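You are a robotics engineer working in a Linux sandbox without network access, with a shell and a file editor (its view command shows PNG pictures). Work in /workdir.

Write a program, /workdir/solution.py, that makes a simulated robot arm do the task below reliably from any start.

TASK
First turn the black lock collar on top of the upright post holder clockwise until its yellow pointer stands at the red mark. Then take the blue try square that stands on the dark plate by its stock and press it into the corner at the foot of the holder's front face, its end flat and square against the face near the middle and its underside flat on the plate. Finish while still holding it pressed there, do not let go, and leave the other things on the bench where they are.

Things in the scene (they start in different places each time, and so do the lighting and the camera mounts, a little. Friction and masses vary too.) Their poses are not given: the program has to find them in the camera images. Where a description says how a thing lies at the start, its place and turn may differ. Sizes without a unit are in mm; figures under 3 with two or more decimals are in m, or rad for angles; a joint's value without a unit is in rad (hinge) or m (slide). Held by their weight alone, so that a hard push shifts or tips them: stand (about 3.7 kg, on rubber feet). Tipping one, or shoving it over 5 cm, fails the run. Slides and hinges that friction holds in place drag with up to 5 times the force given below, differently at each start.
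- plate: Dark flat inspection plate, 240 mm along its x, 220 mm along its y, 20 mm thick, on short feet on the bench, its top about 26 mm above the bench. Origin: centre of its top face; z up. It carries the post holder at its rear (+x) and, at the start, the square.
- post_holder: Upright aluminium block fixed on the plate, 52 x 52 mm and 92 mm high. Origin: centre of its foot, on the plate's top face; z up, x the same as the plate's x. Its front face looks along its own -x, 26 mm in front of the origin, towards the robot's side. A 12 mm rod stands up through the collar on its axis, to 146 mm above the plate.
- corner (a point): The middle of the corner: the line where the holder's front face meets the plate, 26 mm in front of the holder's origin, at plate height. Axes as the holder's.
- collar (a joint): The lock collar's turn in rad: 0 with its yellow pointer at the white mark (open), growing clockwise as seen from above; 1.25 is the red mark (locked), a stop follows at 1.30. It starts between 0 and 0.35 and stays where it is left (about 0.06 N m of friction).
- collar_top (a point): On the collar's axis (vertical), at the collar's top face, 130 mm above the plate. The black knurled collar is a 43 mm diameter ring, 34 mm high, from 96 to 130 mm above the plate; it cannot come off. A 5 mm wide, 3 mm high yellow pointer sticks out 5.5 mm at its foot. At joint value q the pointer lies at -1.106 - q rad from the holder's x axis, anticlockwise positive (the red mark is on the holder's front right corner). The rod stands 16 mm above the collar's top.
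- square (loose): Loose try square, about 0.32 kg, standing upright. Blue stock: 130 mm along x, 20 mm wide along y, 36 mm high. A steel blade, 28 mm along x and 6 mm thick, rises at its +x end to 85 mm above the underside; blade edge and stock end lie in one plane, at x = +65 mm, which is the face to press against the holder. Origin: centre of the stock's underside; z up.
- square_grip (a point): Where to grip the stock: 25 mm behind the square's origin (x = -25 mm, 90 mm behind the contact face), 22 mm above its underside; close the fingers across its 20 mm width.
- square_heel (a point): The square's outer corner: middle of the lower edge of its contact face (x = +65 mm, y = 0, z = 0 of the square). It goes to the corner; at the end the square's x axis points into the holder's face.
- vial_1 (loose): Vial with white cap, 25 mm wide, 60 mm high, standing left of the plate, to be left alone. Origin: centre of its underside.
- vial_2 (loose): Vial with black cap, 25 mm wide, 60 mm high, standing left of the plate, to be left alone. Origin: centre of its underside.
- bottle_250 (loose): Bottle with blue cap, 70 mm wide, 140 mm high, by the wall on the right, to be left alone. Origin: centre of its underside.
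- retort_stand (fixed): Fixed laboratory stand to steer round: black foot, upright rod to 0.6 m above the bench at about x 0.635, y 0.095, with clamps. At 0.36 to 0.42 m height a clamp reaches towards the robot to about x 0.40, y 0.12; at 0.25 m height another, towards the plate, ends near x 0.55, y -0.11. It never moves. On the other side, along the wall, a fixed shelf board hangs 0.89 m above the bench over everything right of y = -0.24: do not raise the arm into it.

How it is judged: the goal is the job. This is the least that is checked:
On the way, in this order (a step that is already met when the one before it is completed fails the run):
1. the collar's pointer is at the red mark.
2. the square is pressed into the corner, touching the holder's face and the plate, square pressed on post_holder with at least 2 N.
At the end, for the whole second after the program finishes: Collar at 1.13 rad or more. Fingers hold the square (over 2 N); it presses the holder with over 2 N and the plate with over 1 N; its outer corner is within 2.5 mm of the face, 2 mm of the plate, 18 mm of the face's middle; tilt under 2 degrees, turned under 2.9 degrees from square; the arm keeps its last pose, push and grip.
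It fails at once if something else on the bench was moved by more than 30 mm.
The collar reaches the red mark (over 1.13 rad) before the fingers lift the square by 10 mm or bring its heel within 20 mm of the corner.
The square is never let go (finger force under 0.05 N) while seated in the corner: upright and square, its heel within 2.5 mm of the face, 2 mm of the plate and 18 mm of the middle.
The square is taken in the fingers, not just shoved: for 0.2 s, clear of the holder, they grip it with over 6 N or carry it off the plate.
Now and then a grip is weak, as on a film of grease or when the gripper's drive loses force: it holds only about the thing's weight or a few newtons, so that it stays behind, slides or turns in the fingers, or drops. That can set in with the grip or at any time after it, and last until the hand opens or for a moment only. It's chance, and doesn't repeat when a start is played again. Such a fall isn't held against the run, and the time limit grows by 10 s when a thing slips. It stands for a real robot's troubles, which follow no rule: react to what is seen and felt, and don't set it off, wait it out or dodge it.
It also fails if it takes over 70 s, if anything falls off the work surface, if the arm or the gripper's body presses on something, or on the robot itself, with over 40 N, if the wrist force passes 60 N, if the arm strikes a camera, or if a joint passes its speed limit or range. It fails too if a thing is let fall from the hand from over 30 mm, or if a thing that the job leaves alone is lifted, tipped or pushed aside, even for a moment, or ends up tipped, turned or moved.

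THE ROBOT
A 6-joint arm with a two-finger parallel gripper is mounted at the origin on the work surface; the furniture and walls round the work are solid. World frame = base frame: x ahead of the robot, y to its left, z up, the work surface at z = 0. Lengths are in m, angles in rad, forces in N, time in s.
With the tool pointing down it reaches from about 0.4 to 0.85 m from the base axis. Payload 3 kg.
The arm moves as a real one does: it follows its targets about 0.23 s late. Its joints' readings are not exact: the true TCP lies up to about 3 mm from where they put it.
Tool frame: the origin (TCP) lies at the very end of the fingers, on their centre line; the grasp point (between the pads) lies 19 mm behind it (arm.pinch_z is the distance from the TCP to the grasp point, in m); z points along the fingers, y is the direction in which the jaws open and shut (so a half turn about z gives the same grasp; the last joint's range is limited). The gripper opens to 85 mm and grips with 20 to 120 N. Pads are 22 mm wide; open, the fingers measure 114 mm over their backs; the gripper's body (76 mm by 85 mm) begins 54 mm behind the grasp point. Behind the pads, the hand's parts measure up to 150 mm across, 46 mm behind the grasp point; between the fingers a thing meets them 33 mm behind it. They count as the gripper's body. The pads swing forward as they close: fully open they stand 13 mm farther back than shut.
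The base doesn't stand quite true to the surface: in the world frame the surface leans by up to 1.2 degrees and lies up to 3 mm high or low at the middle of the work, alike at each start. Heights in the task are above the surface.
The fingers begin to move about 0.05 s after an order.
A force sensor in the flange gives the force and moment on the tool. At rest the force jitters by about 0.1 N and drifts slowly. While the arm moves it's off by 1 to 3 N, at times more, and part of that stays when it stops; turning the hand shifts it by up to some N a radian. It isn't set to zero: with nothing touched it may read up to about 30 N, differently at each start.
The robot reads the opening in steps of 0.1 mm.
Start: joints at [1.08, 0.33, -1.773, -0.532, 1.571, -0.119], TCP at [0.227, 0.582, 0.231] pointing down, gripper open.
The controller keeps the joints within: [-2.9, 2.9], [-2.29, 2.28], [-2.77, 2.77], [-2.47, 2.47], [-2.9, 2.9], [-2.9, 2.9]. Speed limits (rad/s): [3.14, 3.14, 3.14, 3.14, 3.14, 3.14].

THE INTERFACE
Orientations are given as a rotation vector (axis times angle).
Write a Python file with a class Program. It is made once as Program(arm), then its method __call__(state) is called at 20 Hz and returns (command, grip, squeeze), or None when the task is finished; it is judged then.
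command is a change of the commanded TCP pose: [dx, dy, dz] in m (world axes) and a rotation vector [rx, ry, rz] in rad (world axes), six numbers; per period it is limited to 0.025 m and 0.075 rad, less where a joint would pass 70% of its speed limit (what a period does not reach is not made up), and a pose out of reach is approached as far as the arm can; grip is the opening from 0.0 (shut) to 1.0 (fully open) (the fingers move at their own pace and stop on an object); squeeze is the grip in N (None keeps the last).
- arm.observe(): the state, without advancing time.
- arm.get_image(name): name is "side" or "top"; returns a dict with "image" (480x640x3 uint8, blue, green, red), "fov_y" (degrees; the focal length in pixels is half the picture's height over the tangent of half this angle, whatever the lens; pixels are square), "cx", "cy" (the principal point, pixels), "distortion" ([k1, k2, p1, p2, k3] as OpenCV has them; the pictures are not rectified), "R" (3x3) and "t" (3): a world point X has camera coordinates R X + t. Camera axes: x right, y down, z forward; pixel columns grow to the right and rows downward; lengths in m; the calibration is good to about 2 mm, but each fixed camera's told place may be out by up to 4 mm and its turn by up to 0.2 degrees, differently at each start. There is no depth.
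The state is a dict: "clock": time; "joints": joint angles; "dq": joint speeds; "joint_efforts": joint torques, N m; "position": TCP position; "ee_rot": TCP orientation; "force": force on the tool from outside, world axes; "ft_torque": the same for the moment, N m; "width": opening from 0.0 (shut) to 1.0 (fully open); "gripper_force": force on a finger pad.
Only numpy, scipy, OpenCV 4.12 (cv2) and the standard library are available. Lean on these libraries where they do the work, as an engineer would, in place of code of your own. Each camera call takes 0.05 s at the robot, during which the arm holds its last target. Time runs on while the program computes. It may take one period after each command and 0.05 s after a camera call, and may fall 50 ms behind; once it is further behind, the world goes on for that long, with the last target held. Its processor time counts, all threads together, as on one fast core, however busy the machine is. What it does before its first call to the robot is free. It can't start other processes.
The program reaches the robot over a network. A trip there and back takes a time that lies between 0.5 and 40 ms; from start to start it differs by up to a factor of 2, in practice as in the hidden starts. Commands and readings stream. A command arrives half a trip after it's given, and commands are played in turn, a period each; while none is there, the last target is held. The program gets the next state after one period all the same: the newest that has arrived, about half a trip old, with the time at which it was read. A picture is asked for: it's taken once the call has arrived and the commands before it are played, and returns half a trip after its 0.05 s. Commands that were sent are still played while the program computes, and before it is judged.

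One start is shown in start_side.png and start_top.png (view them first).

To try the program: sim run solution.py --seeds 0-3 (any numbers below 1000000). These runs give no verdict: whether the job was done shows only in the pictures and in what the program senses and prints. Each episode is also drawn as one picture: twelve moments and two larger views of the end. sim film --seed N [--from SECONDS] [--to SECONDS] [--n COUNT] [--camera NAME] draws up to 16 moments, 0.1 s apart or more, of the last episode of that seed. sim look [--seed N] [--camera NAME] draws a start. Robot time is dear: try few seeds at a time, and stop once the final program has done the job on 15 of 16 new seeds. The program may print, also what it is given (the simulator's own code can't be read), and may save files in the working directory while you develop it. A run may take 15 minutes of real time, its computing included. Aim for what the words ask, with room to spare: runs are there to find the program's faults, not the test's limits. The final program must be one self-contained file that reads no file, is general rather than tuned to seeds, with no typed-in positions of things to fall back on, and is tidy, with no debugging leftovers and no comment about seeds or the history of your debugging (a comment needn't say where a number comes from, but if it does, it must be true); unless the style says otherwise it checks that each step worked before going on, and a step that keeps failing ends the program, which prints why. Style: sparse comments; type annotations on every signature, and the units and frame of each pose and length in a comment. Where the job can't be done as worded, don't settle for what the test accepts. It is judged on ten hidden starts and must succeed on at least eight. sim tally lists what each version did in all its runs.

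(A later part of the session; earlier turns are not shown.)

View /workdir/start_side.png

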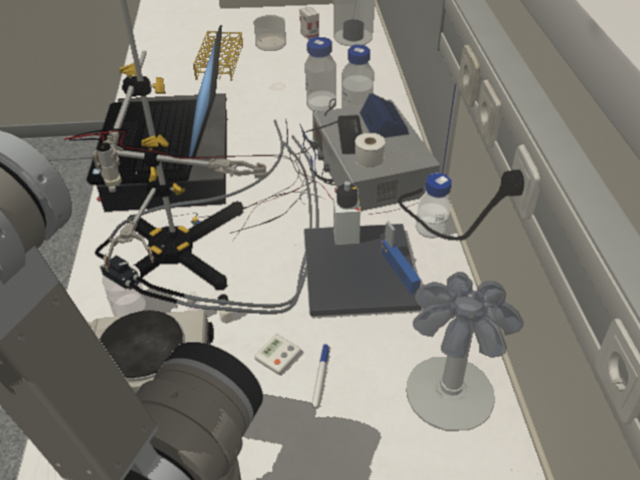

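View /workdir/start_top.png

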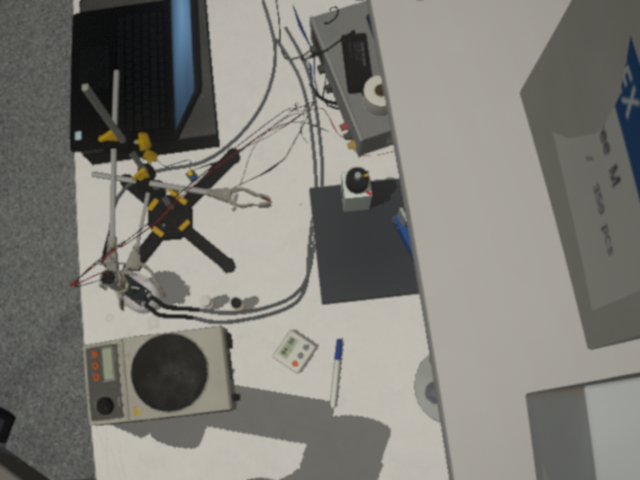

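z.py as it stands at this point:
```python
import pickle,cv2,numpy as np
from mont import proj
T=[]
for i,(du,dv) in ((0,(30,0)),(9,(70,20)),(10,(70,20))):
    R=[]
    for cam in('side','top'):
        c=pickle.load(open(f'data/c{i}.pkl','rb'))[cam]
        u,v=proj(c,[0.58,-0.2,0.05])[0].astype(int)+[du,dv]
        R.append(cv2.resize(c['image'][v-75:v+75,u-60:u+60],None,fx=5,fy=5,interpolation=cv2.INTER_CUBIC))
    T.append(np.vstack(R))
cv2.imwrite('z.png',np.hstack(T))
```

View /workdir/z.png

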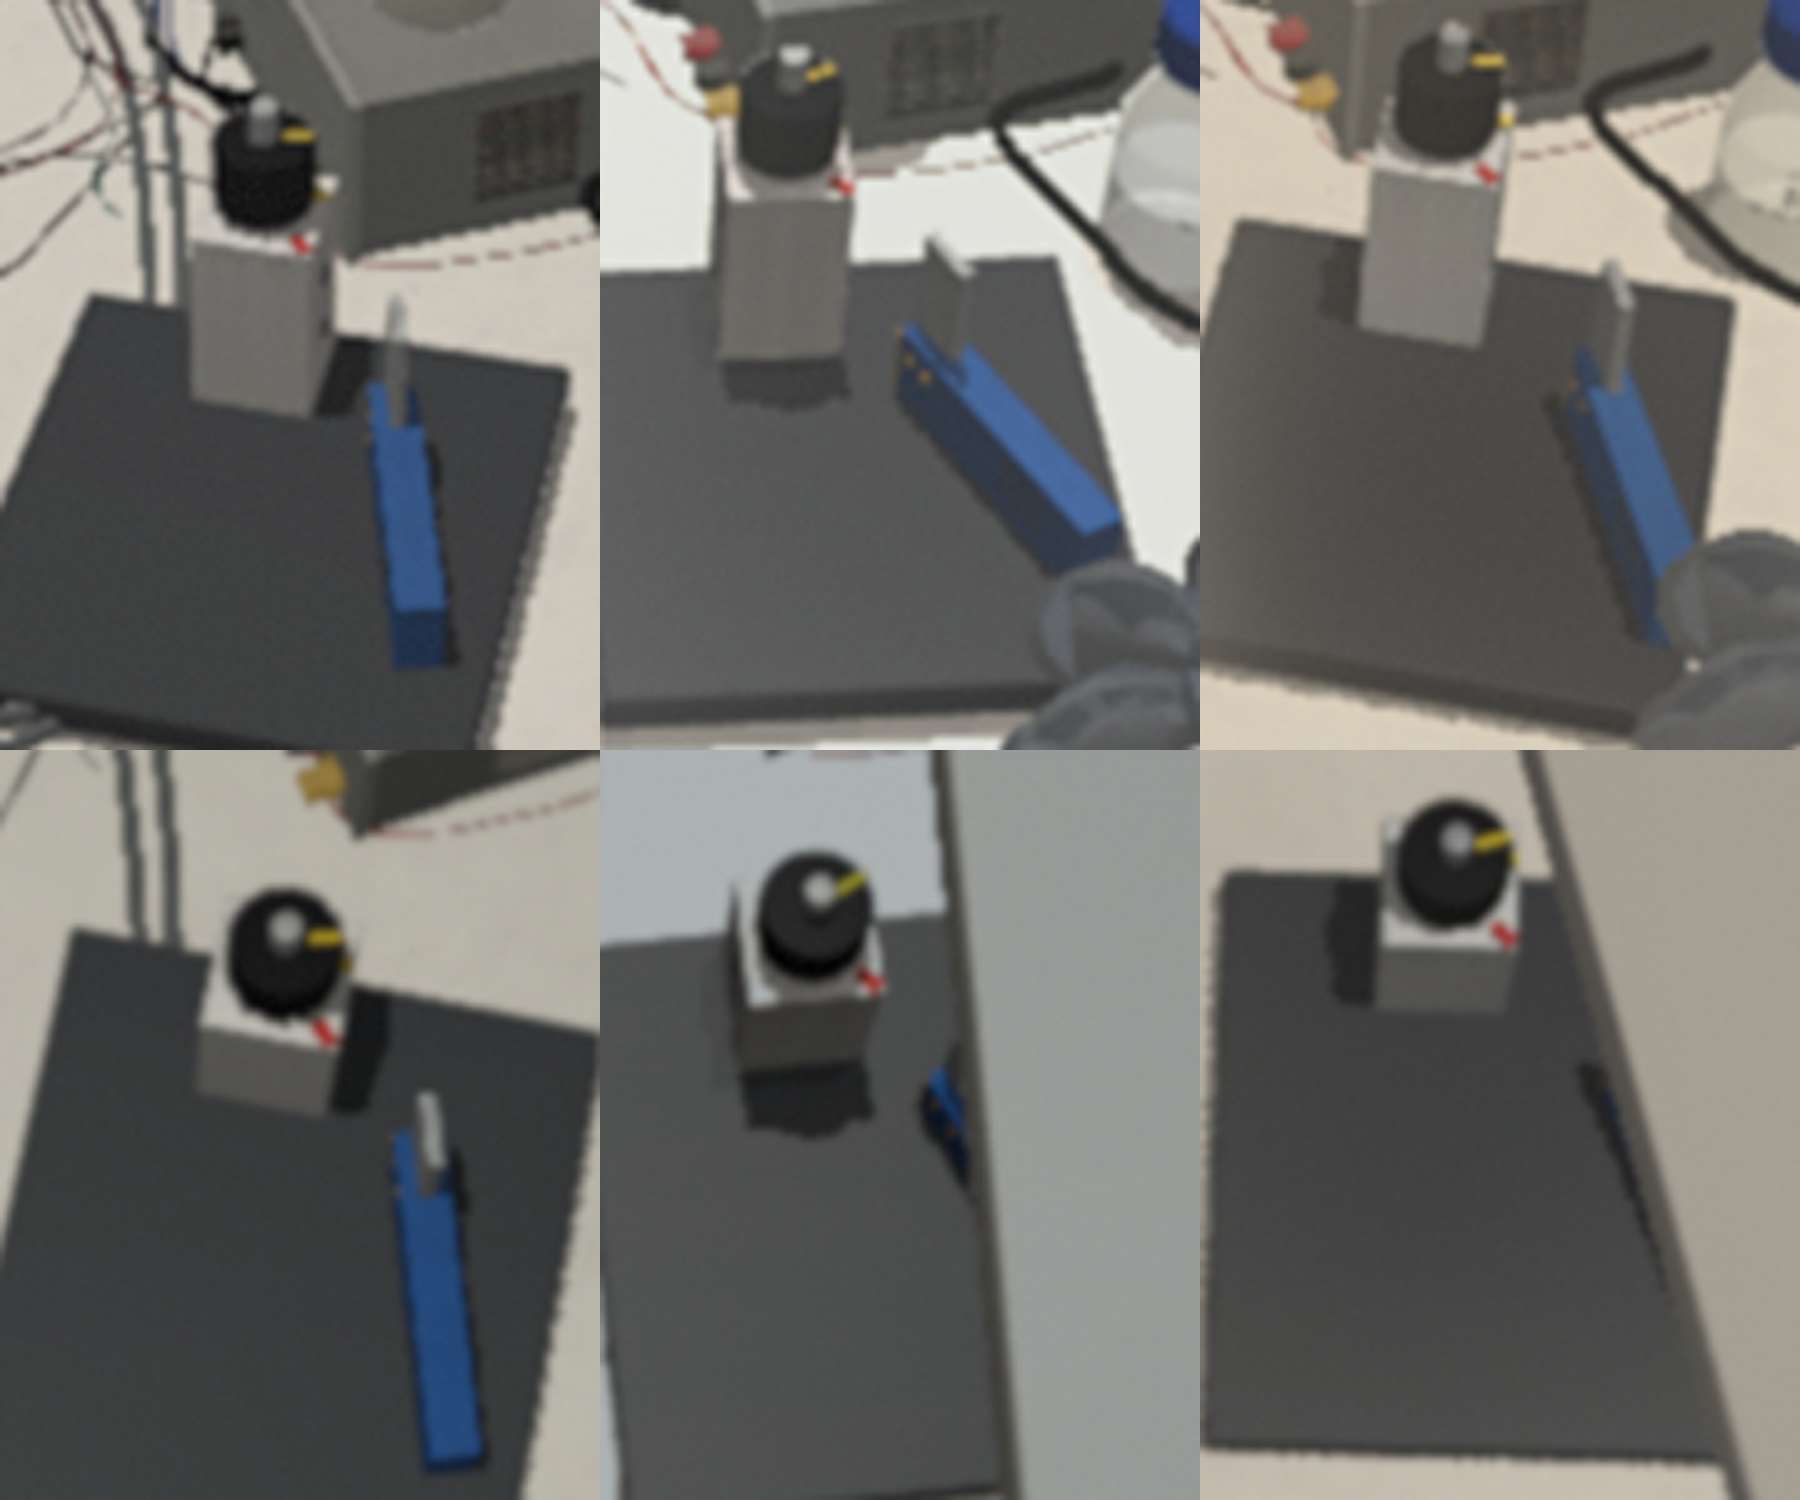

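```bash
cd /workdir; cat > z.py <<'E'
import pickle,cv2,numpy as np
d=pickle.load(open('data/c0.pkl','rb'))
cv2.imwrite('z.png',np.vstack([cv2.resize(d[c]['image'][100:440,60:560],None,fx=3,fy=3,interpolation=cv2.INTER_CUBIC) for c in('side','top')]))
E
python3 z.py; sim look --seed 0 --camera foo
```

View /workdir/z.png

```text
refused: cameras: side, top
```

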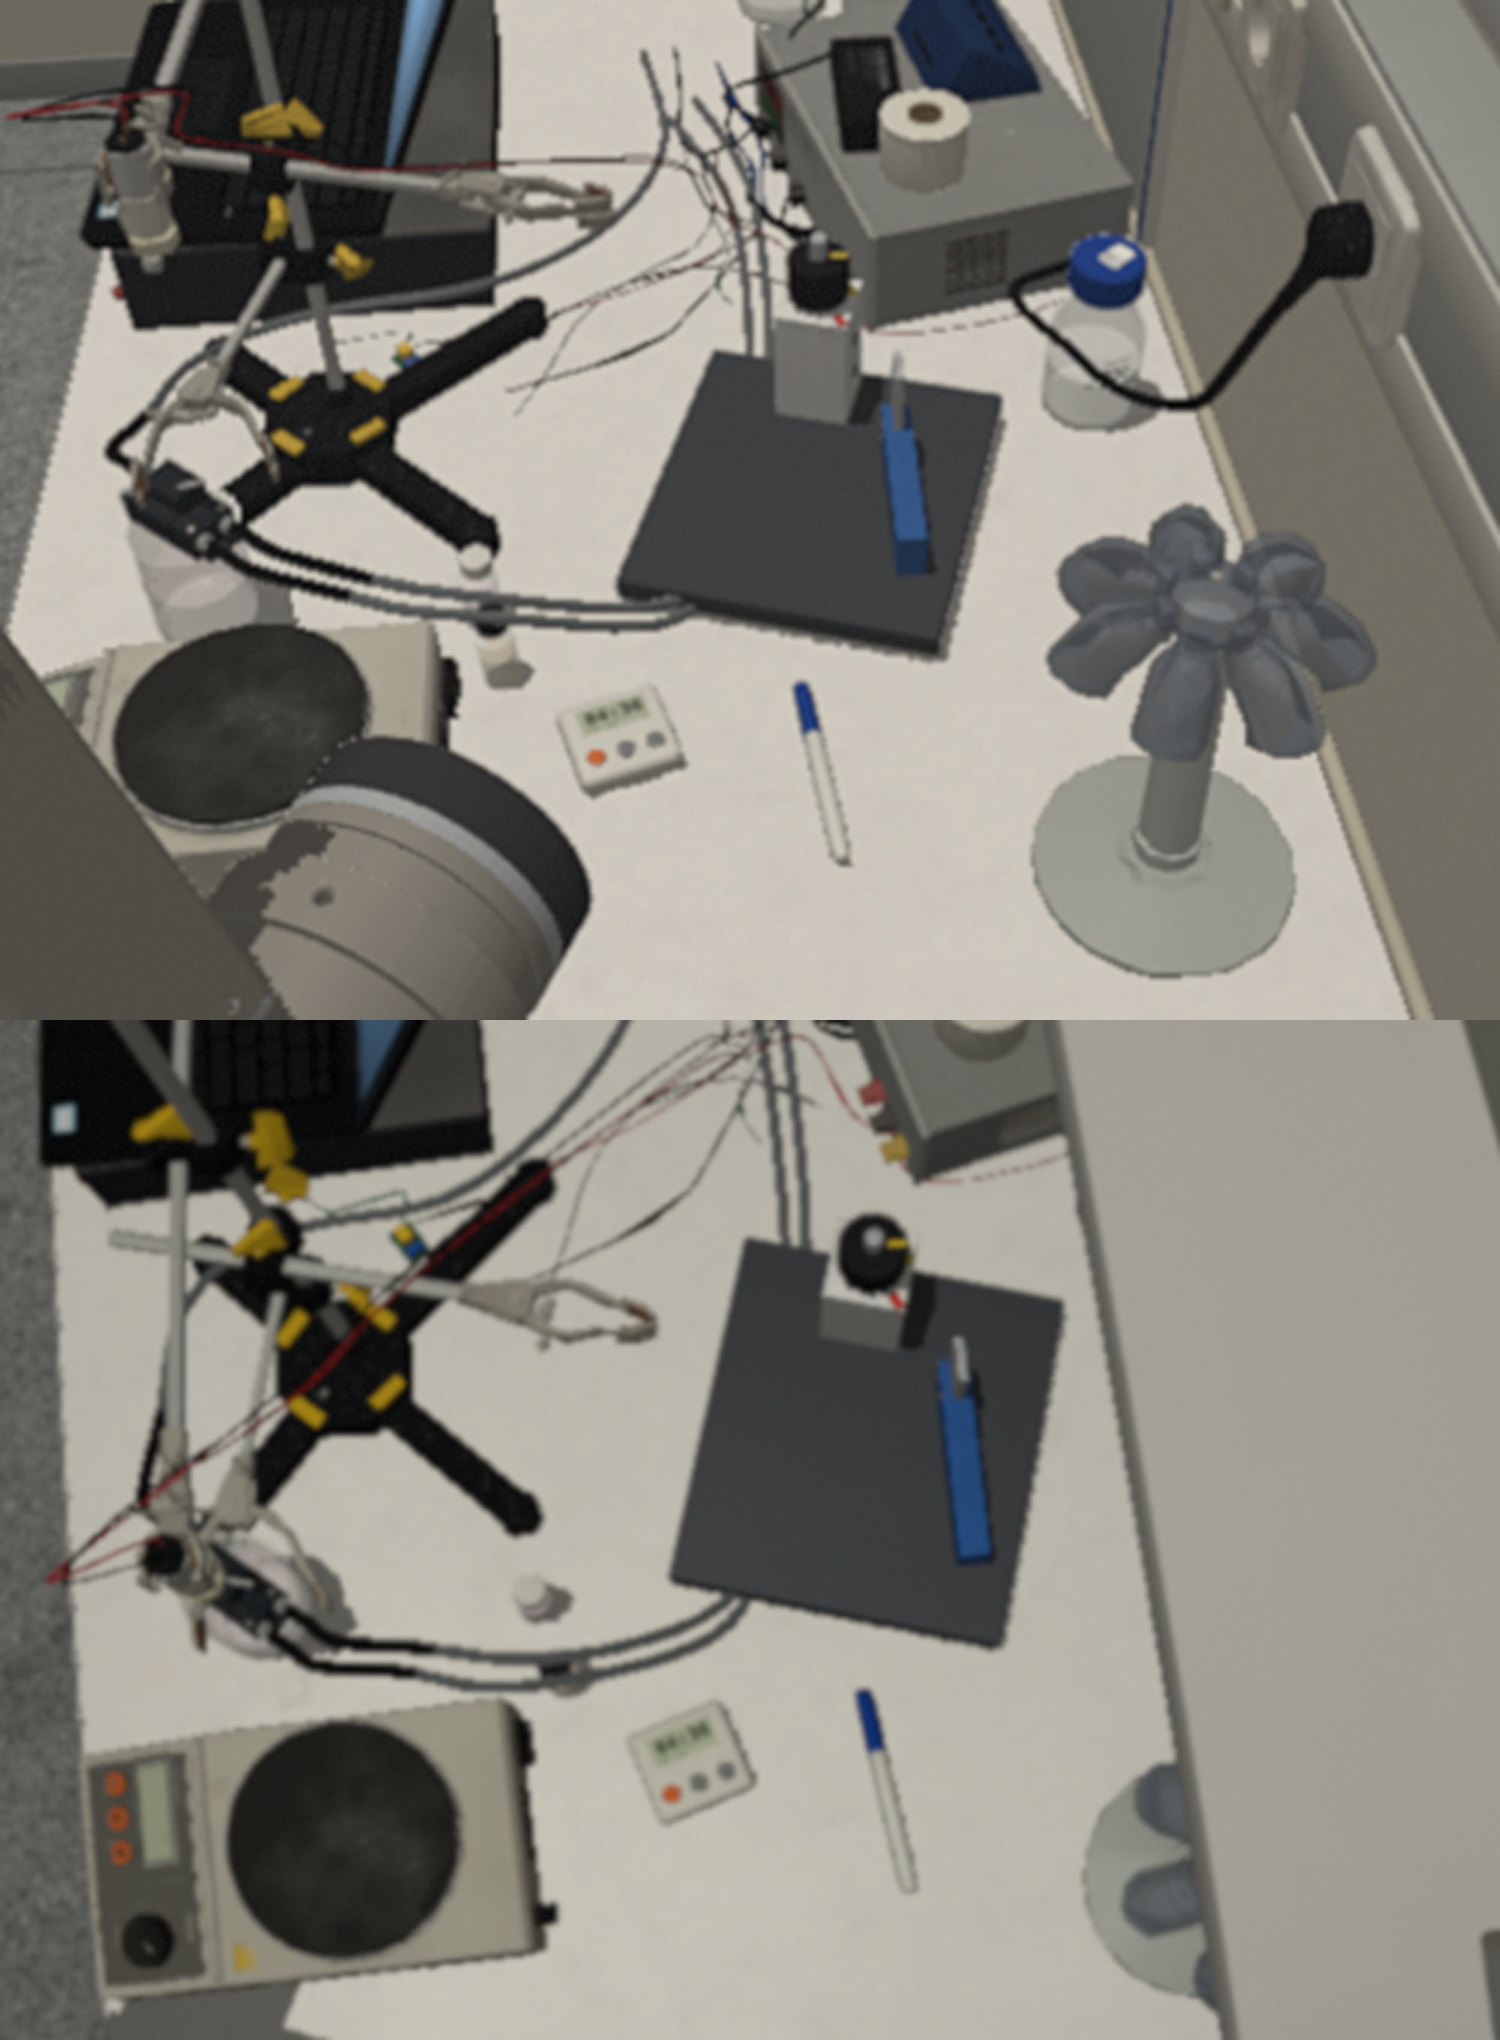

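```bash
cd /workdir; cat > tri.py <<'E'
import pickle,cv2,numpy as np
d=pickle.load(open('data/c0.pkl','rb'))
def ray(c,uv):
    f=240/np.tan(np.radians(c['fov_y'])/2)
    K=np.array([[f,0,c['cx']],[0,f,c['cy']],[0,0,1]])
    n=cv2.undistortPoints(np.array([[uv]],float),K,c['distortion'])[0,0]
    r=c['R'].T@np.r_[n,1];return -c['R'].T@c['t'],r/np.linalg.norm(r)
def tri(a,b):
    A=0;B=0
    for c,uv in((d['side'],(a[0]/3+59.7,a[1]/3+99.7)),(d['top'],(b[0]/3+59.7,(b[1]-1020)/3+99.7))):
        o,r=ray(c,uv);P=np.eye(3)-np.outer(r,r);A=A+P;B=B+P@o
    return np.linalg.solve(A,B).round(4)
for n,a,b in [('claw',(612,203),(655,1325)),('clawbase',(445,188),(465,1298)),('hi clamp',(125,138),(163,1555)),('rod',(818,238),(874,1238)),('red',(841,321),(897,1301)),('pl',(715,352),(746,1239)),('pl',(1002,397),(1064,1303)),('pl',(940,640),(1003,1645)),('pl',(620,580),(671,1577)),('petal',(1085,690),(1125,1900)),('petal',(1065,575),(1140,1800)),('cable',(480,605),(480,1660))]: print(n,tri(a,b))
o,r=ray(d['side'],(1165/3+60,865/3+100));print(o-r*o[2]/r[2])
o,r=ray(d['side'],(1212/3+60,600/3+100));print([o+r*(z-o[2])/r[2] for z in(.2,.25,.3)])
o,r=ray(d['side'],(1095/3+60,390/3+100));print(o-r*o[2]/r[2])
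E
python3 tri.py
```

```text
claw [ 0.5531 -0.1184  0.2527]
clawbase [ 0.585  -0.0134  0.2509]
hi clamp [0.4228 0.1225 0.415 ]
rod [ 0.618  -0.2537  0.1613]
red [ 0.593  -0.2661  0.1065]
pl [ 0.6814 -0.179   0.0104]
pl [ 0.6056 -0.386   0.0102]
pl [ 0.3806 -0.3066  0.0102]
pl [ 0.4553 -0.0996  0.0127]
petal [ 0.2037 -0.3446  0.1685]
petal [ 0.2577 -0.3499  0.2003]
cable [0.4114 0.0071 0.0509]
[ 0.20240461 -0.41135066  0.        ]
[array([ 0.23050061, -0.42349142,  0.2       ]), array([ 0.18768364, -0.40683883,  0.25      ]), array([ 0.14486666, -0.39018624,  0.3       ])]
[ 0.61431988 -0.45605447  0.        ]
```

```bash
cd /workdir; cat > vis.py <<'E'
from __future__ import annotations

from dataclasses import dataclass
from itertools import combinations, product
from typing import Any, Callable, Generator

import cv2
import numpy as np
from scipy.ndimage import map_coordinates
from scipy.optimize import least_squares
from scipy.spatial.transform import Rotation

Array = np.ndarray

# Boxes as (low corner, high corner): m, in the thing's own frame.
PLATE = np.array([[-0.120, -0.110, -0.020], [0.120, 0.110, 0.0]])
HOLDER = np.array([[-0.026, -0.026, 0.0], [0.026, 0.026, 0.092]])
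STOCK = np.array([[-0.065, -0.010, 0.0], [0.065, 0.010, 0.036]])
PLATE_HEIGHT = 0.026  # m above the bench
COLLAR_RADIUS = 0.0215  # m
COLLAR_FOOT, COLLAR_TOP = 0.096, 0.130  # m above the plate
RED_MARK = np.array([-0.021, -0.021, 0.092])  # m, holder frame
POINTER_ZERO = -1.106  # rad from the holder's x axis, collar open


class Failure(Exception):
    """A step that did not work."""


@dataclass(frozen=True)
class Pose:
    p: Array  # m, in the parent frame (the world unless said otherwise)
    r: Rotation

    def apply(self, points: Array) -> Array:  # m, own frame -> parent frame
        return np.asarray(points) @ self.r.as_matrix().T + self.p

    def local(self, points: Array) -> Array:  # m, parent frame -> own frame
        return (np.asarray(points) - self.p) @ self.r.as_matrix()

    def moved(self, x: float = 0.0, y: float = 0.0, z: float = 0.0, yaw: float = 0.0) -> Pose:
        """Shifted (m) and then turned (rad) in its own frame."""
        return Pose(self.apply([x, y, z]), self.r * Rotation.from_euler("z", yaw))

    def yaw_of(self, other: Pose) -> float:  # rad, of the other's x axis in this frame
        x = (self.r.inv() * other.r).apply([1.0, 0.0, 0.0])
        return float(np.arctan2(x[1], x[0]))


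WORLD = Pose(np.zeros(3), Rotation.identity())


class View:
    """One picture with its calibration."""

    def __init__(self, shot: dict[str, Any], offset: Array) -> None:
        self.image = shot["image"].astype(np.float32)
        self.focal = self.image.shape[0] / 2 / np.tan(np.radians(shot["fov_y"]) / 2)
        self.matrix = np.array([[self.focal, 0, shot["cx"]], [0, self.focal, shot["cy"]], [0, 0, 1]])
        self.distortion = np.asarray(shot["distortion"], float)
        self.R, self.t = np.asarray(shot["R"], float), np.asarray(shot["t"], float)
        self.eye = -self.R.T @ self.t  # m, world
        self.offset = offset  # m, world: where this camera sees a thing, less where it is
        self.gray = cv2.cvtColor(self.image, cv2.COLOR_BGR2GRAY)
        bright = self.image[::4, ::4][self.gray[::4, ::4] > np.percentile(self.gray[::4, ::4], 70)]
        white = np.median(bright, axis=0)
        b, g, r = cv2.split(self.image * (white.mean() / white).astype(np.float32))
        self.red = r - np.maximum(g, b)
        self.yellow = np.minimum(r, g) - b
        self.blue = (b - r) / (b + r + 20)

    def project(self, points: Array) -> Array:  # m, world -> pixels
        flat = (np.reshape(points, (-1, 1, 3)) + self.offset).astype(float)
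        pixels = cv2.projectPoints(flat, cv2.Rodrigues(self.R)[0], self.t, self.matrix, self.distortion)[0]
        return pixels.reshape(np.shape(points)[:-1] + (2,))

    def at(self, channel: Array, points: Array) -> Array:  # points: m, world
        return sample(channel, self.project(points))


def sample(channel: Array, pixels: Array) -> Array:
    return map_coordinates(channel, [pixels[..., 1], pixels[..., 0]], order=1, mode="nearest")


def box_outline(box: Array, eye: Array, spacing: float) -> tuple[Array, Array, Array]:
    """Points (m, box frame), tangents and outward directions of a box's outline as seen from eye."""
    rows = []
    for (i, j), (a, b) in product(combinations(range(3), 2), product((0, 1), (0, 1))):
        facing = [(eye[axis] - box[side, axis]) * (2 * side - 1) > 0 for axis, side in ((i, a), (j, b))]
        if facing[0] == facing[1]:
            continue
        k = 3 - i - j
        outward = np.eye(3)[i] * (2 * a - 1) + np.eye(3)[j] * (2 * b - 1)
        count = max(2, int((box[1, k] - box[0, k]) / spacing))
        for along in np.linspace(box[0, k] + 0.004, box[1, k] - 0.004, count):
            point = np.zeros(3)
            point[[i, j, k]] = box[a, i], box[b, j], along
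            rows.append((point, np.eye(3)[k], outward))
    return tuple(np.array(column) for column in zip(*rows))


def collar_outline(eye: Array) -> tuple[Array, Array, Array]:
    """The same for the collar's upper far rim and lower near rim (m, holder frame)."""
    angle = np.linspace(0, 2 * np.pi, 40, endpoint=False)
    radial = np.column_stack([np.cos(angle), np.sin(angle), np.zeros_like(angle)])
    points = COLLAR_RADIUS * radial
    points[:, 2] = np.where(radial @ eye > 0, COLLAR_FOOT, COLLAR_TOP)
    return points, np.cross([0, 0, 1], radial), radial


@dataclass
class Edges:
    """Outline points matched to a picture."""

    points: Array  # m, the thing's frame
    pixels: Array
    normals: Array  # in the picture

    def errors(self, view: View, pose: Pose) -> Array:  # pixels
        if not len(self.points):
            return np.zeros(0)
        return np.sum((view.project(pose.apply(self.points)) - self.pixels) * self.normals, axis=1)


def match_edges(view: View, channel: Array, pose: Pose, outline: tuple[Array, Array, Array],
                reach: float, contrast: float) -> Edges:
    """Finds, within reach pixels of each outline point, where channel rises most steeply outwards."""
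    points, tangents, outward = outline
    pixels = view.project(pose.apply(points))
    normals = (view.project(pose.apply(points + 0.001 * tangents)) - pixels)[:, ::-1] * [1, -1]
    out = view.project(pose.apply(points + 0.001 * outward)) - pixels
    normals *= (np.sign(np.sum(normals * out, axis=1)) / np.linalg.norm(normals, axis=1))[:, None]
    steps = np.arange(-reach - 1, reach + 1.01, 0.25)
    profile = sample(channel, pixels[:, None] + steps[:, None] * normals[:, None])
    rise = profile[:, 8:] - profile[:, :-8]
    peak = rise.max(axis=1, keepdims=True)
    best = rise.argmax(axis=1)
    near = np.abs(np.arange(rise.shape[1]) - best[:, None]) <= 4
    weight = np.maximum(rise - 0.7 * peak, 0) * near + 1e-9
    shift = weight @ steps[4:-4] / weight.sum(axis=1)
    good = (peak[:, 0] > contrast) & (best > 0) & (best < rise.shape[1] - 1)
    return Edges(points[good], (pixels + shift[:, None] * normals)[good], normals[good])


def rectify(view: View, channel: Array, frame: Pose, xs: Array, ys: Array) -> Array:
    """The channel on a grid (m) in the frame's xy plane; rows follow x."""
    x, y = np.meshgrid(xs, ys, indexing="ij")
    return view.at(channel, frame.apply(np.dstack([x, y, np.zeros_like(x)])))


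def match_rectangle(score: Array, xs: Array, ys: Array, half: Array, border: float,
                    yaws: Array) -> tuple[float, float, float]:
    """Centre (m) and yaw (rad), on the score's grid, of the rectangle that stands out most from its border."""
    cell = xs[1] - xs[0]
    size = int(np.linalg.norm(half + border) / cell) + 1
    u, v = np.mgrid[-size:size + 1, -size:size + 1] * cell
    found = []
    for yaw in yaws:
        outside = np.maximum(np.abs(u * np.cos(yaw) + v * np.sin(yaw)) - half[0],
                             np.abs(v * np.cos(yaw) - u * np.sin(yaw)) - half[1])
        inner, ring = outside < 0, (outside > 0) & (outside < border)
        kernel = (inner / inner.sum() - ring / ring.sum()).astype(np.float32)
        _, value, _, (col, row) = cv2.minMaxLoc(cv2.filter2D(score, -1, kernel, borderType=cv2.BORDER_CONSTANT))
        found.append((value, xs[row], ys[col], yaw))
    return max(found)[1:]


def guess_stand(views: list[View]) -> tuple[Pose, Array]:
    """Rough plate pose (world) and the holder's place on it (m, plate frame)."""
    xs, ys = np.arange(0.2, 0.95, 0.005), np.arange(-0.6, 0.3, 0.005)  # m, world: the bench within reach
    level = WORLD.moved(z=PLATE_HEIGHT)
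    dark = np.zeros((len(xs), len(ys)), np.float32)
    for view in views:
        gray = rectify(view, view.gray, level, xs, ys)
        smooth = cv2.morphologyEx(gray, cv2.MORPH_GRADIENT, np.ones((3, 3))) < 12
        dark += (gray < 0.62 * np.percentile(gray, 85)) * (0.5 + 0.5 * smooth)
    x, y, yaw = match_rectangle(dark, xs, ys, PLATE[1, :2], 0.025, np.arange(-0.75, 0.76, 0.05))
    plate = level.moved(x, y, yaw=yaw)
    xs, ys = np.arange(0.0, 0.11, 0.002), np.arange(-0.1, 0.1, 0.002)  # m, plate frame: its rear half
    reds = [rectify(view, view.red, plate.moved(z=RED_MARK[2]), xs, ys) for view in views]
    both = np.minimum(*[cv2.dilate(red, np.ones((9, 9))) for red in reds])
    _, value, _, (col, row) = cv2.minMaxLoc(both + 0.3 * reds[1])
    if value < 25:
        raise Failure("the holder's red mark is not to be seen")
    return plate, np.array([xs[row], ys[col]]) - RED_MARK[:2]


def fit_stand(views: list[View], plate: Pose, seat: Array) -> tuple[Pose, Pose]:
    """Plate and holder poses (world) from their outlines; sets each view's offset as well."""

    def unpack(v: Array) -> tuple[Pose, Pose]:
        for view, offset in zip(views, v[8:].reshape(-1, 3)):
            view.offset = offset
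        fitted = Pose(v[:3], Rotation.from_rotvec([v[3], v[4], 0]) * Rotation.from_euler("z", v[5]))
        return fitted, fitted.moved(*v[6:8])

    def residuals(v: Array) -> Array:
        poses = unpack(v)
        edges = [matched.errors(view, poses[part]) for view, part, matched in matches]
        prior = np.r_[(v[2] - PLATE_HEIGHT) / 0.003, v[3:5] / 0.012, v[8:] / 0.003]
        return np.r_[np.tanh(np.concatenate(edges) / spread) * spread / 0.5, prior]

    v = np.r_[plate.p, 0, 0, WORLD.yaw_of(plate), seat, np.zeros(3 * len(views))]
    for reach, spread in ((7, 4.0), (4, 1.5), (2.5, 0.8), (2, 0.6)):
        plate, holder = unpack(v)
        matches = []
        for view in views:
            log = np.log(view.gray + 30)
            eye = holder.local(view.eye)
            matches += [
                (view, 0, match_edges(view, log, plate, box_outline(PLATE, plate.local(view.eye), 0.008), reach, 0.2)),
                (view, 1, match_edges(view, log, holder, collar_outline(eye), reach, 0.2)),
            ]
        v = least_squares(residuals, v, x_scale=0.001, max_nfev=8).x
    global DBG
    DBG = matches, v
    return unpack(v)
E
cat > tv.py <<'E'
import pickle,time,vis
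from vis import *
np.set_printoptions(precision=1,suppress=True,linewidth=200)
T=[];V=[]
for i in range(16):
    d=pickle.load(open(f'data/c{i}.pkl','rb'))
    t=time.process_time()
    views=[View(d[n],np.zeros(3)) for n in('side','top')]
    p,s=guess_stand(views);t1=time.process_time()
    pl,h=fit_stand(views,p,s)
    m,v=vis.DBG;V.append(v)
    print(i,v[:3]*1e3,np.degrees(v[3:6]),v[6:8]*1e3,s*1e3,v[8:]*1e3,[(len(e.points),int((abs(e.errors(vw,(pl,h)[k]))<.7).sum())) for vw,k,e in m],round(t1-t,2),round(time.process_time()-t1,2))
print(np.mean(V,0)*1e3,np.std(V,0)*1e3)
E
python3 tv.py
```

```text
0 [ 523.  -242.7   25.2] [  1.5   1.3 -19.5] [86.6 21.5] [95. 21.] [-6.   0.9  1.5  6.  -0.9 -2.3] [(107, 100), (24, 15), (111, 108), (25, 18)] 0.71 0.66
1 [ 529.7 -171.    27.2] [0.1 1.4 6.9] [87.5 18.3] [91. 17.] [ 0.9 -3.2  3.  -0.9  3.2 -1.8] [(106, 92), (31, 19), (106, 96), (24, 20)] 0.99 0.74
2 [ 530.9 -278.2   19.9] [  1.1   0.1 -17.2] [89.5 19. ] [89. 13.] [ 2.5  2.5 -1.6 -2.5 -2.5 -4.5] [(107, 99), (28, 17), (86, 83), (28, 21)] 0.36 0.74
3 [ 464.6 -261.2   20.6] [ 0.4 -0.1 -3.4] [89.5 19. ] [87. 17.] [ 3.2  0.4 -2.  -3.2 -0.4 -3.4] [(108, 101), (37, 18), (95, 90), (34, 23)] 0.36 0.76
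4 [ 541.  -289.2   18.7] [  0.9   0.5 -17.7] [88.9 19.7] [91. 17.] [ 4.3 -0.7 -2.3 -4.3  0.7 -5. ] [(106, 101), (31, 15), (84, 77), (27, 19)] 0.38 0.62
5 [ 502.5 -254.9   21.6] [  0.9   0.7 -11.8] [88.8 19.2] [89. 19.] [ 3.1 -0.2 -0.4 -3.1  0.2 -4. ] [(109, 108), (30, 15), (101, 98), (27, 22)] 0.37 0.73
6 [ 521.8 -262.2   22.8] [ 0.8  0.5 -9.4] [86.7 19. ] [87. 15.] [ 5.   0.4 -3.2 -5.  -0.4 -0.1] [(110, 109), (34, 13), (75, 70), (40, 20)] 0.35 0.72
7 [ 492.4 -241.7   21.3] [  0.4  -0.8 -13.6] [89.7 20. ] [93. 19.] [ 0.6  0.9 -2.6 -0.6 -0.9 -2.2] [(108, 102), (34, 28), (110, 108), (35, 22)] 0.39 0.73
8 [ 506.2 -198.7   21.6] [ 0.5 -0.3  2.5] [90.  18.9] [89. 23.] [ 1.8 -2.7 -0.5 -1.8  2.7 -3.9] [(107, 102), (37, 28), (106, 104), (30, 21)] 0.35 0.75
9 [ 507.7 -319.1   20.3] [0.6 0.6 2.2] [88.7 18.4] [91. 13.] [ 0.5  2.7 -6.6 -0.5 -2.7  0.9] [(92, 90), (27, 19), (62, 60), (29, 21)] 0.39 0.77
10 [ 503.9 -315.2   20.8] [  0.7   0.4 -15.8] [88.  17.9] [93. 19.] [ 0.5  1.1 -0.8 -0.5 -1.1 -4.5] [(95, 88), (28, 20), (69, 66), (30, 19)] 0.27 0.61
11 [ 494.2 -298.2   19. ] [  0.9   0.3 -19. ] [89.5 20.2] [93. 13.] [ 8.2  1.8  0.7 -8.2 -1.8 -7.7] [(107, 106), (32, 18), (85, 83), (26, 21)] 0.34 0.79
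12 [ 541.6 -279.4   19.7] [  0.9   0.6 -14.9] [89.3 18.9] [93. 15.] [ 4.   0.1 -4.4 -4.  -0.1 -1.9] [(110, 108), (29, 15), (79, 75), (24, 21)] 0.33 0.67
13 [ 548.8 -285.    20.3] [  0.8   0.5 -12.6] [87.3 19.2] [93. 23.] [ 1.1 -1.  -3.9 -1.1  1.  -1.8] [(111, 109), (33, 20), (72, 68), (37, 23)] 0.31 0.54
14 [ 495.  -221.5   24.8] [0.1 1.  4.4] [87.6 18.6] [91. 17.] [-0.9 -1.1  2.8  0.9  1.1 -4. ] [(107, 95), (28, 19), (109, 103), (27, 22)] 0.32 0.68
15 [ 493.3 -260.6   20.1] [  1.    0.5 -18.7] [87.3 19.4] [89. 21.] [ 4.6 -1.7 -8.4 -4.6  1.7  2.5] [(108, 108), (26, 14), (84, 81), (38, 24)] 0.37 0.59
[ 512.3 -261.2   21.5   12.5    7.9 -171.9   88.4   19.2    2.1   -0.    -1.8   -2.1    0.    -2.7] [ 22.   38.7   2.3   6.3   9.4 156.2   1.1   0.8   3.    1.6   3.    3.    1.6   2.4]
```

```bash
cd /workdir; cat > ov.py <<'E'
import pickle,time,vis,sys
from vis import *
T=[]
for i in map(int,sys.argv[1:]):
    d=pickle.load(open(f'data/c{i}.pkl','rb'))
    views=[View(d[n],np.zeros(3)) for n in('side','top')]
    p,s=guess_stand(views)
    pl,h=fit_stand(views,p,s)
    m,v=vis.DBG
    R=[]
    for vw in views:
        c=vw.project(pl.apply([0.03,0,0.03])).astype(int)-[75,85]
        S=6
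        im=cv2.resize(vw.image[c[1]:c[1]+170,c[0]:c[0]+150].astype(np.uint8),None,fx=S,fy=S,interpolation=cv2.INTER_CUBIC)
        f=lambda p:tuple(np.round((p-c+.5)*S-.5).astype(int))
        for w,k,e in m:
            if w is vw:
                for p in e.pixels: cv2.circle(im,f(p),2,(0,0,255),-1)
                for p in vw.project((pl,h)[k].apply(e.points)): cv2.circle(im,f(p),1,(0,255,0),-1)
        for p in vw.project(h.apply(box_outline(HOLDER,h.local(vw.eye),.005)[0])): cv2.circle(im,f(p),1,(255,255,0),-1)
        cv2.circle(im,f(vw.project(h.apply(RED_MARK))),2,(255,255,0),-1)
        R.append(im)
    T.append(np.hstack(R))
cv2.imwrite('z.png',np.vstack(T))
E
python3 ov.py 0 7
```

View /workdir/z.png

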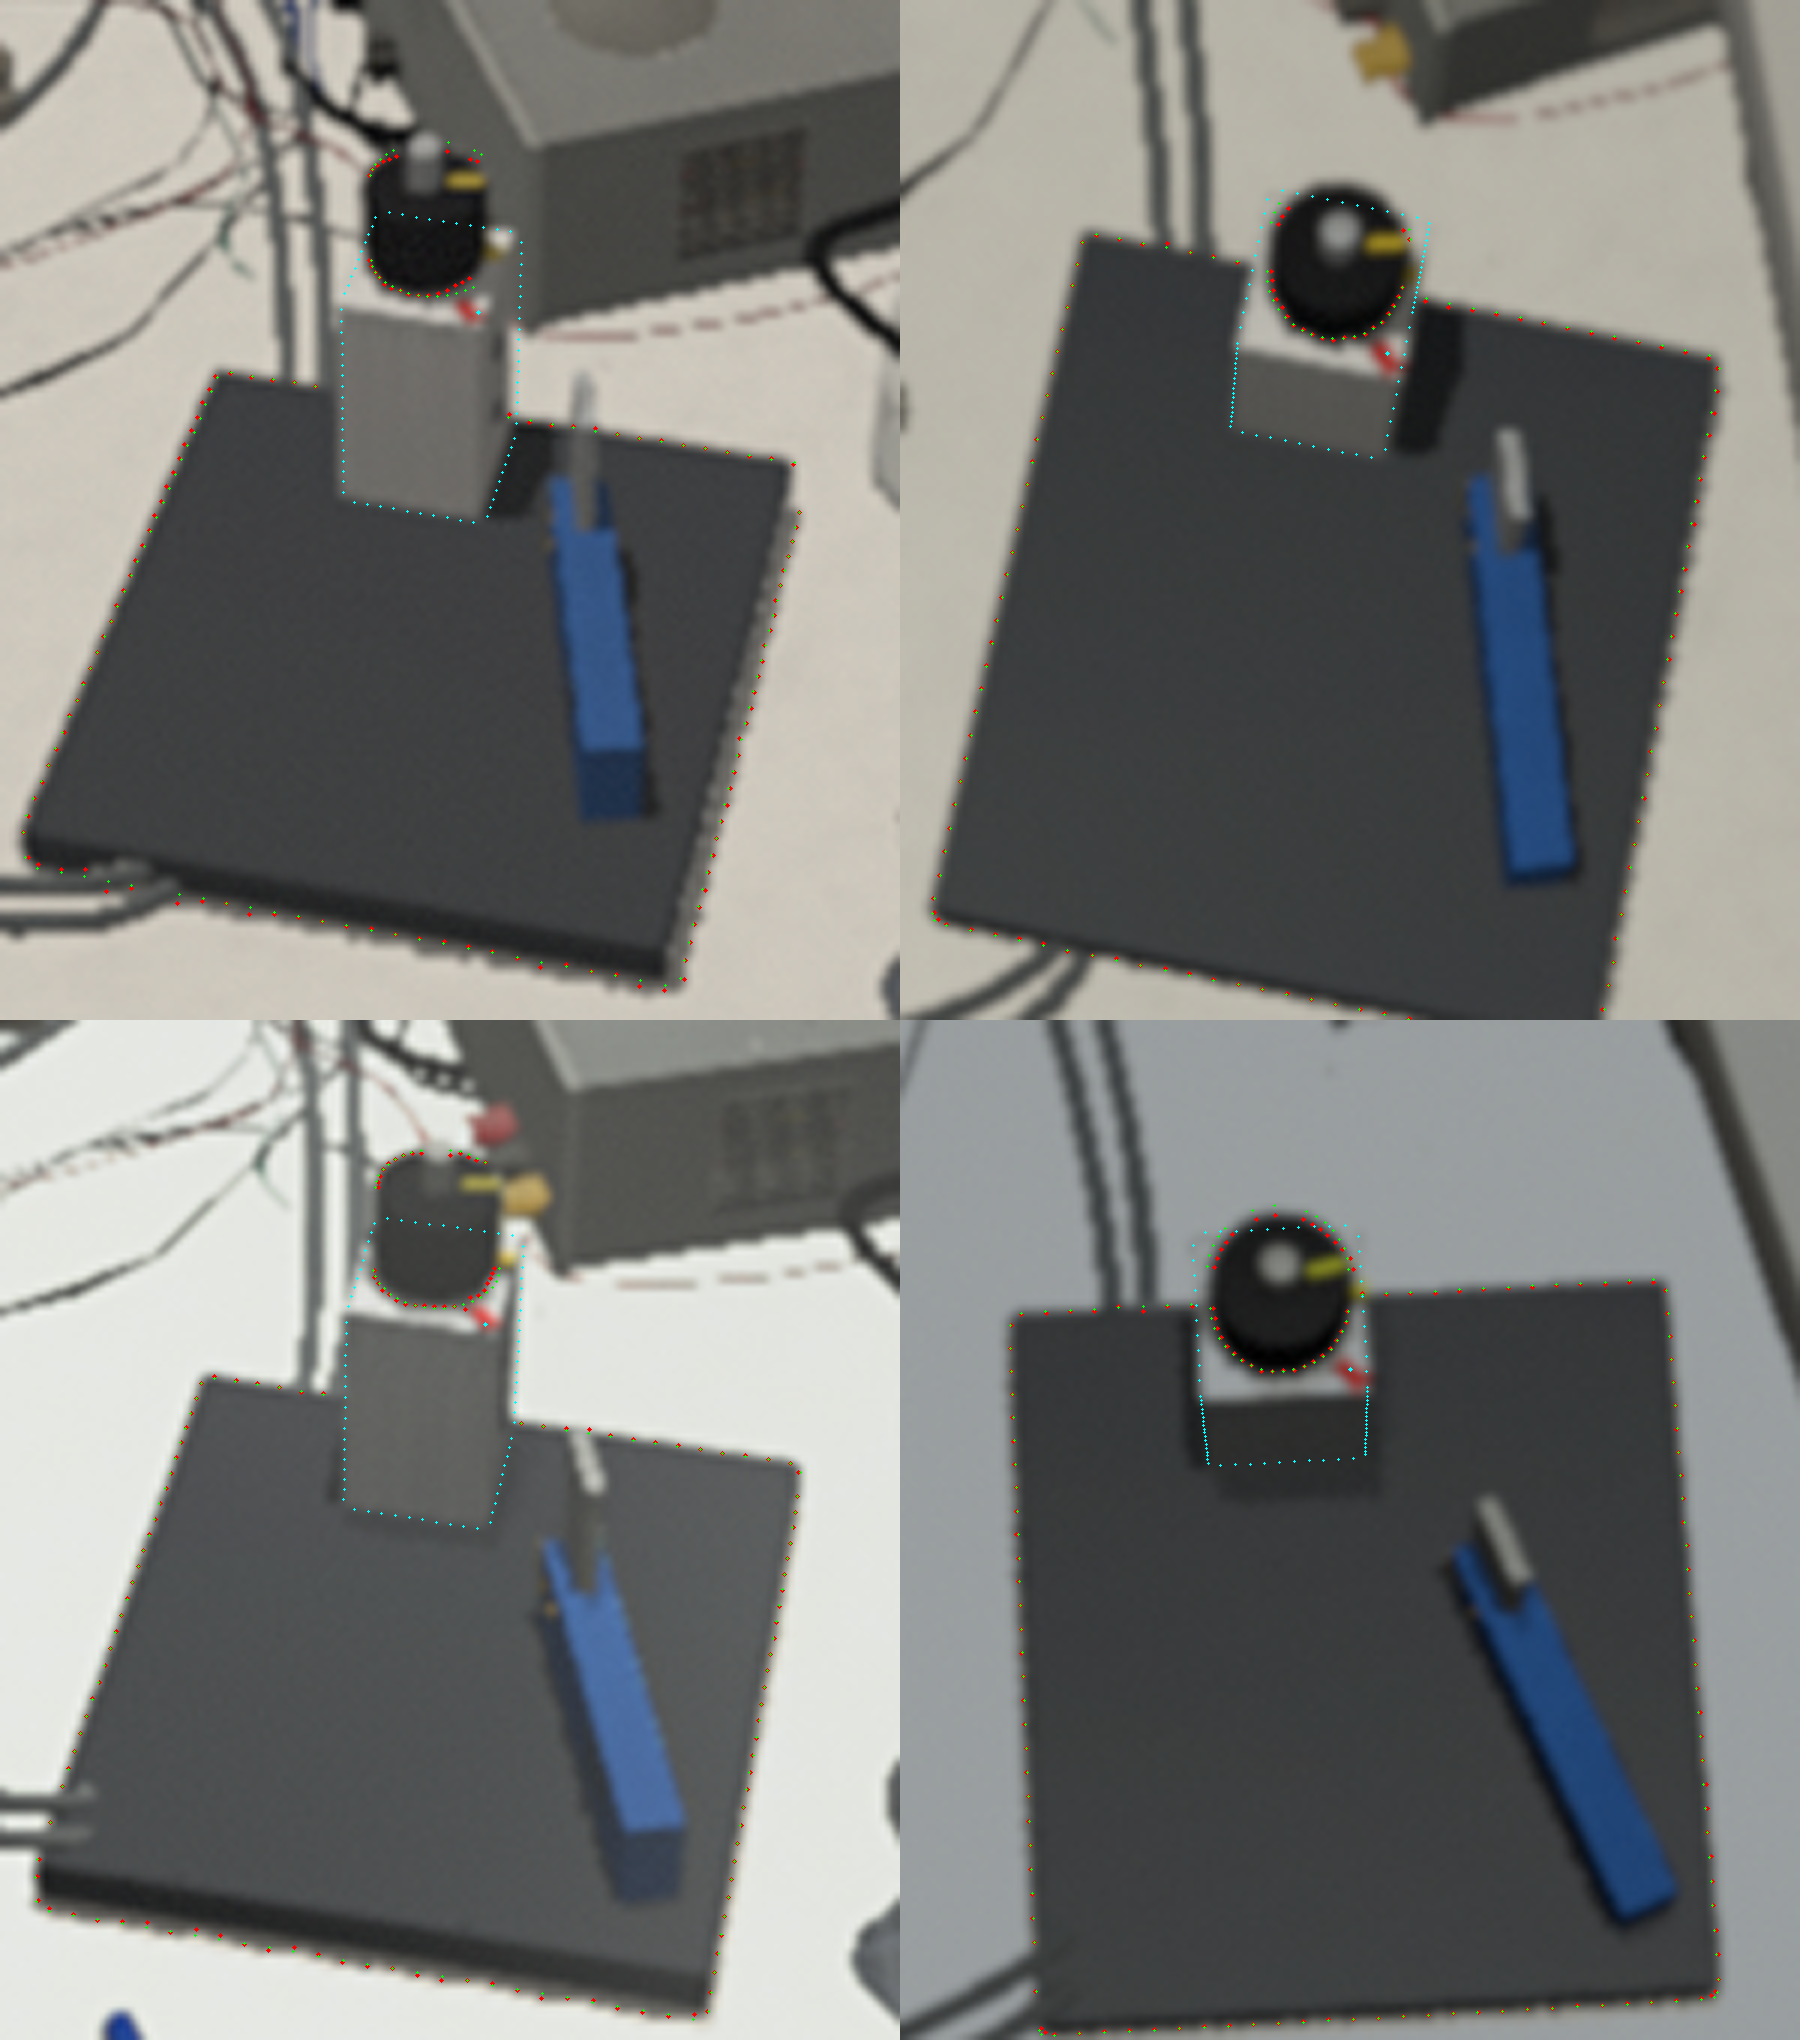

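```bash
cd /workdir; python3 - <<'E'
s=open('vis.py').read()
s=s.replace('''            log = np.log(view.gray + 30)
''','''            log = view.gray if MODE&1 else 100*np.log(view.gray + 30)
            if MODE&8 and reach<3: log=np.minimum(view.gray, np.median(view.at(view.gray,plate.apply(np.random.rand(100,3)*[.2,.2,0]-[.1,.1,0])))+60)
''').replace('reach, 0.2)','reach, 15)')
s=s.replace('''            ]
        v = least''','''            ]
            if MODE&2:
                matches += [(view, 1, match_edges(view, -view.gray, holder, face_outline(), reach, 12))]
        v = least''')
s=s.replace('''@dataclass
class Edges''','''def face_outline():
    y=np.linspace(-.02,.014,12);o=np.ones(12)
    P=np.r_[np.c_[-.026*o,-y,.092*o],np.c_[-.026*o,y,0*o]]
    return P,np.tile([0,1.,0],(24,1)),np.tile([0,0,-1.],(24,1))

@dataclass
class Edges''')
s=s.replace("v[8:].reshape","v[8:14].reshape").replace("v[8:] / 0.003]","v[8:14] / 0.003, v[14:]/(0.0003 if MODE&4 else 1e-6)]").replace("np.zeros(3 * len(views))]","np.zeros(8)]")
s=s.replace("matched.errors(view, poses[part]) for","matched.errors(view, poses[part])+1000*v[14+views.index(view)]*(part==0) for")
open('vis2.py','w').write(s)
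E
cat > tv2.py <<'E'
import pickle,time,sys,vis2 as vis
from vis2 import *
np.set_printoptions(precision=1,suppress=True,linewidth=200)
vis.MODE=int(sys.argv[1])
V=[]
for i in range(16):
    d=pickle.load(open(f'data/c{i}.pkl','rb'))
    views=[View(d[n],np.zeros(3)) for n in('side','top')]
    p,s=guess_stand(views)
    pl,h=fit_stand(views,p,s)
    m,v=vis.DBG;V.append(v)
print(vis.MODE,np.mean(V,0)[2:]*1e3,'\n  ',np.std(V,0)[2:]*1e3)
E
export OMP_NUM_THREADS=1 OPENBLAS_NUM_THREADS=1; for m in 1 2 3 7; do python3 tv2.py $m & done; wait;  for m in 6 11 15 5; do python3 tv2.py $m & done; wait
```

```text
1 [  23.8    8.8  -11.4 -172.1   88.    18.9   -0.5    0.2   -0.     0.5   -0.2   -2.2    0.    -0. ] 
   [  3.5   8.7  20.5 157.8   2.5   1.    3.1   1.7   3.1   3.1   1.7   3.2   0.    0. ]
7 [  23.5    9.4  -13.2 -172.4   87.7   18.8   -0.6    0.2    0.5    0.6   -0.2   -3.     0.     0. ] 
   [  1.7  10.   19.3 158.2   2.1   1.2   2.    1.6   1.9   2.    1.6   1.5   0.3   0.3]
3 [  23.5    8.8  -14.8 -172.2   87.8   18.9   -0.3    0.2   -0.1    0.3   -0.2   -2.4   -0.     0. ] 
   [  3.1   8.6  19.6 158.2   1.9   1.    3.    1.8   2.8   3.    1.8   2.4   0.    0. ]
2 [  20.6   12.2    3.6 -172.    86.8   18.4    2.7   -0.1   -2.1   -2.7    0.1   -3.3   -0.     0. ] 
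   [  2.    5.5  10.1 156.5   1.1   1.1   3.2   1.7   3.1   3.2   1.7   2.7   0.    0. ]
5 [  23.7    9.2   -9.9 -172.3   88.2   19.    -0.4    0.1   -0.3    0.4   -0.1   -2.     0.1   -0. ] 
   [  1.7   9.   21.3 157.8   2.2   0.9   2.    1.6   1.8   2.    1.6   1.4   0.3   0.2]
15 [  20.9   11.1   -4.  -171.9   87.1   18.6    1.7    0.1   -0.8   -1.7   -0.1   -4.3   -0.6   -0.2] 
   [  1.5   3.2   4.9 157.4   0.7   1.2   1.7   1.8   2.2   1.7   1.8   1.3   0.1   0.2]
11 [  16.2   11.6   -0.5 -171.9   88.    18.9    5.3   -0.2   -4.8   -5.3    0.2   -5.    -0.    -0. ] 
   [  1.4   4.4   6.3 157.3   0.8   0.9   1.8   1.8   2.9   1.8   1.8   2.7   0.    0. ]
6 [  22.5   11.6    1.6 -172.1   86.5   18.3    1.1    0.    -0.3   -1.1   -0.    -3.2   -0.3   -0.1] 
   [  1.1   5.8  10.1 156.5   1.1   1.2   2.2   1.8   2.1   2.2   1.8   1.5   0.2   0.2]
```

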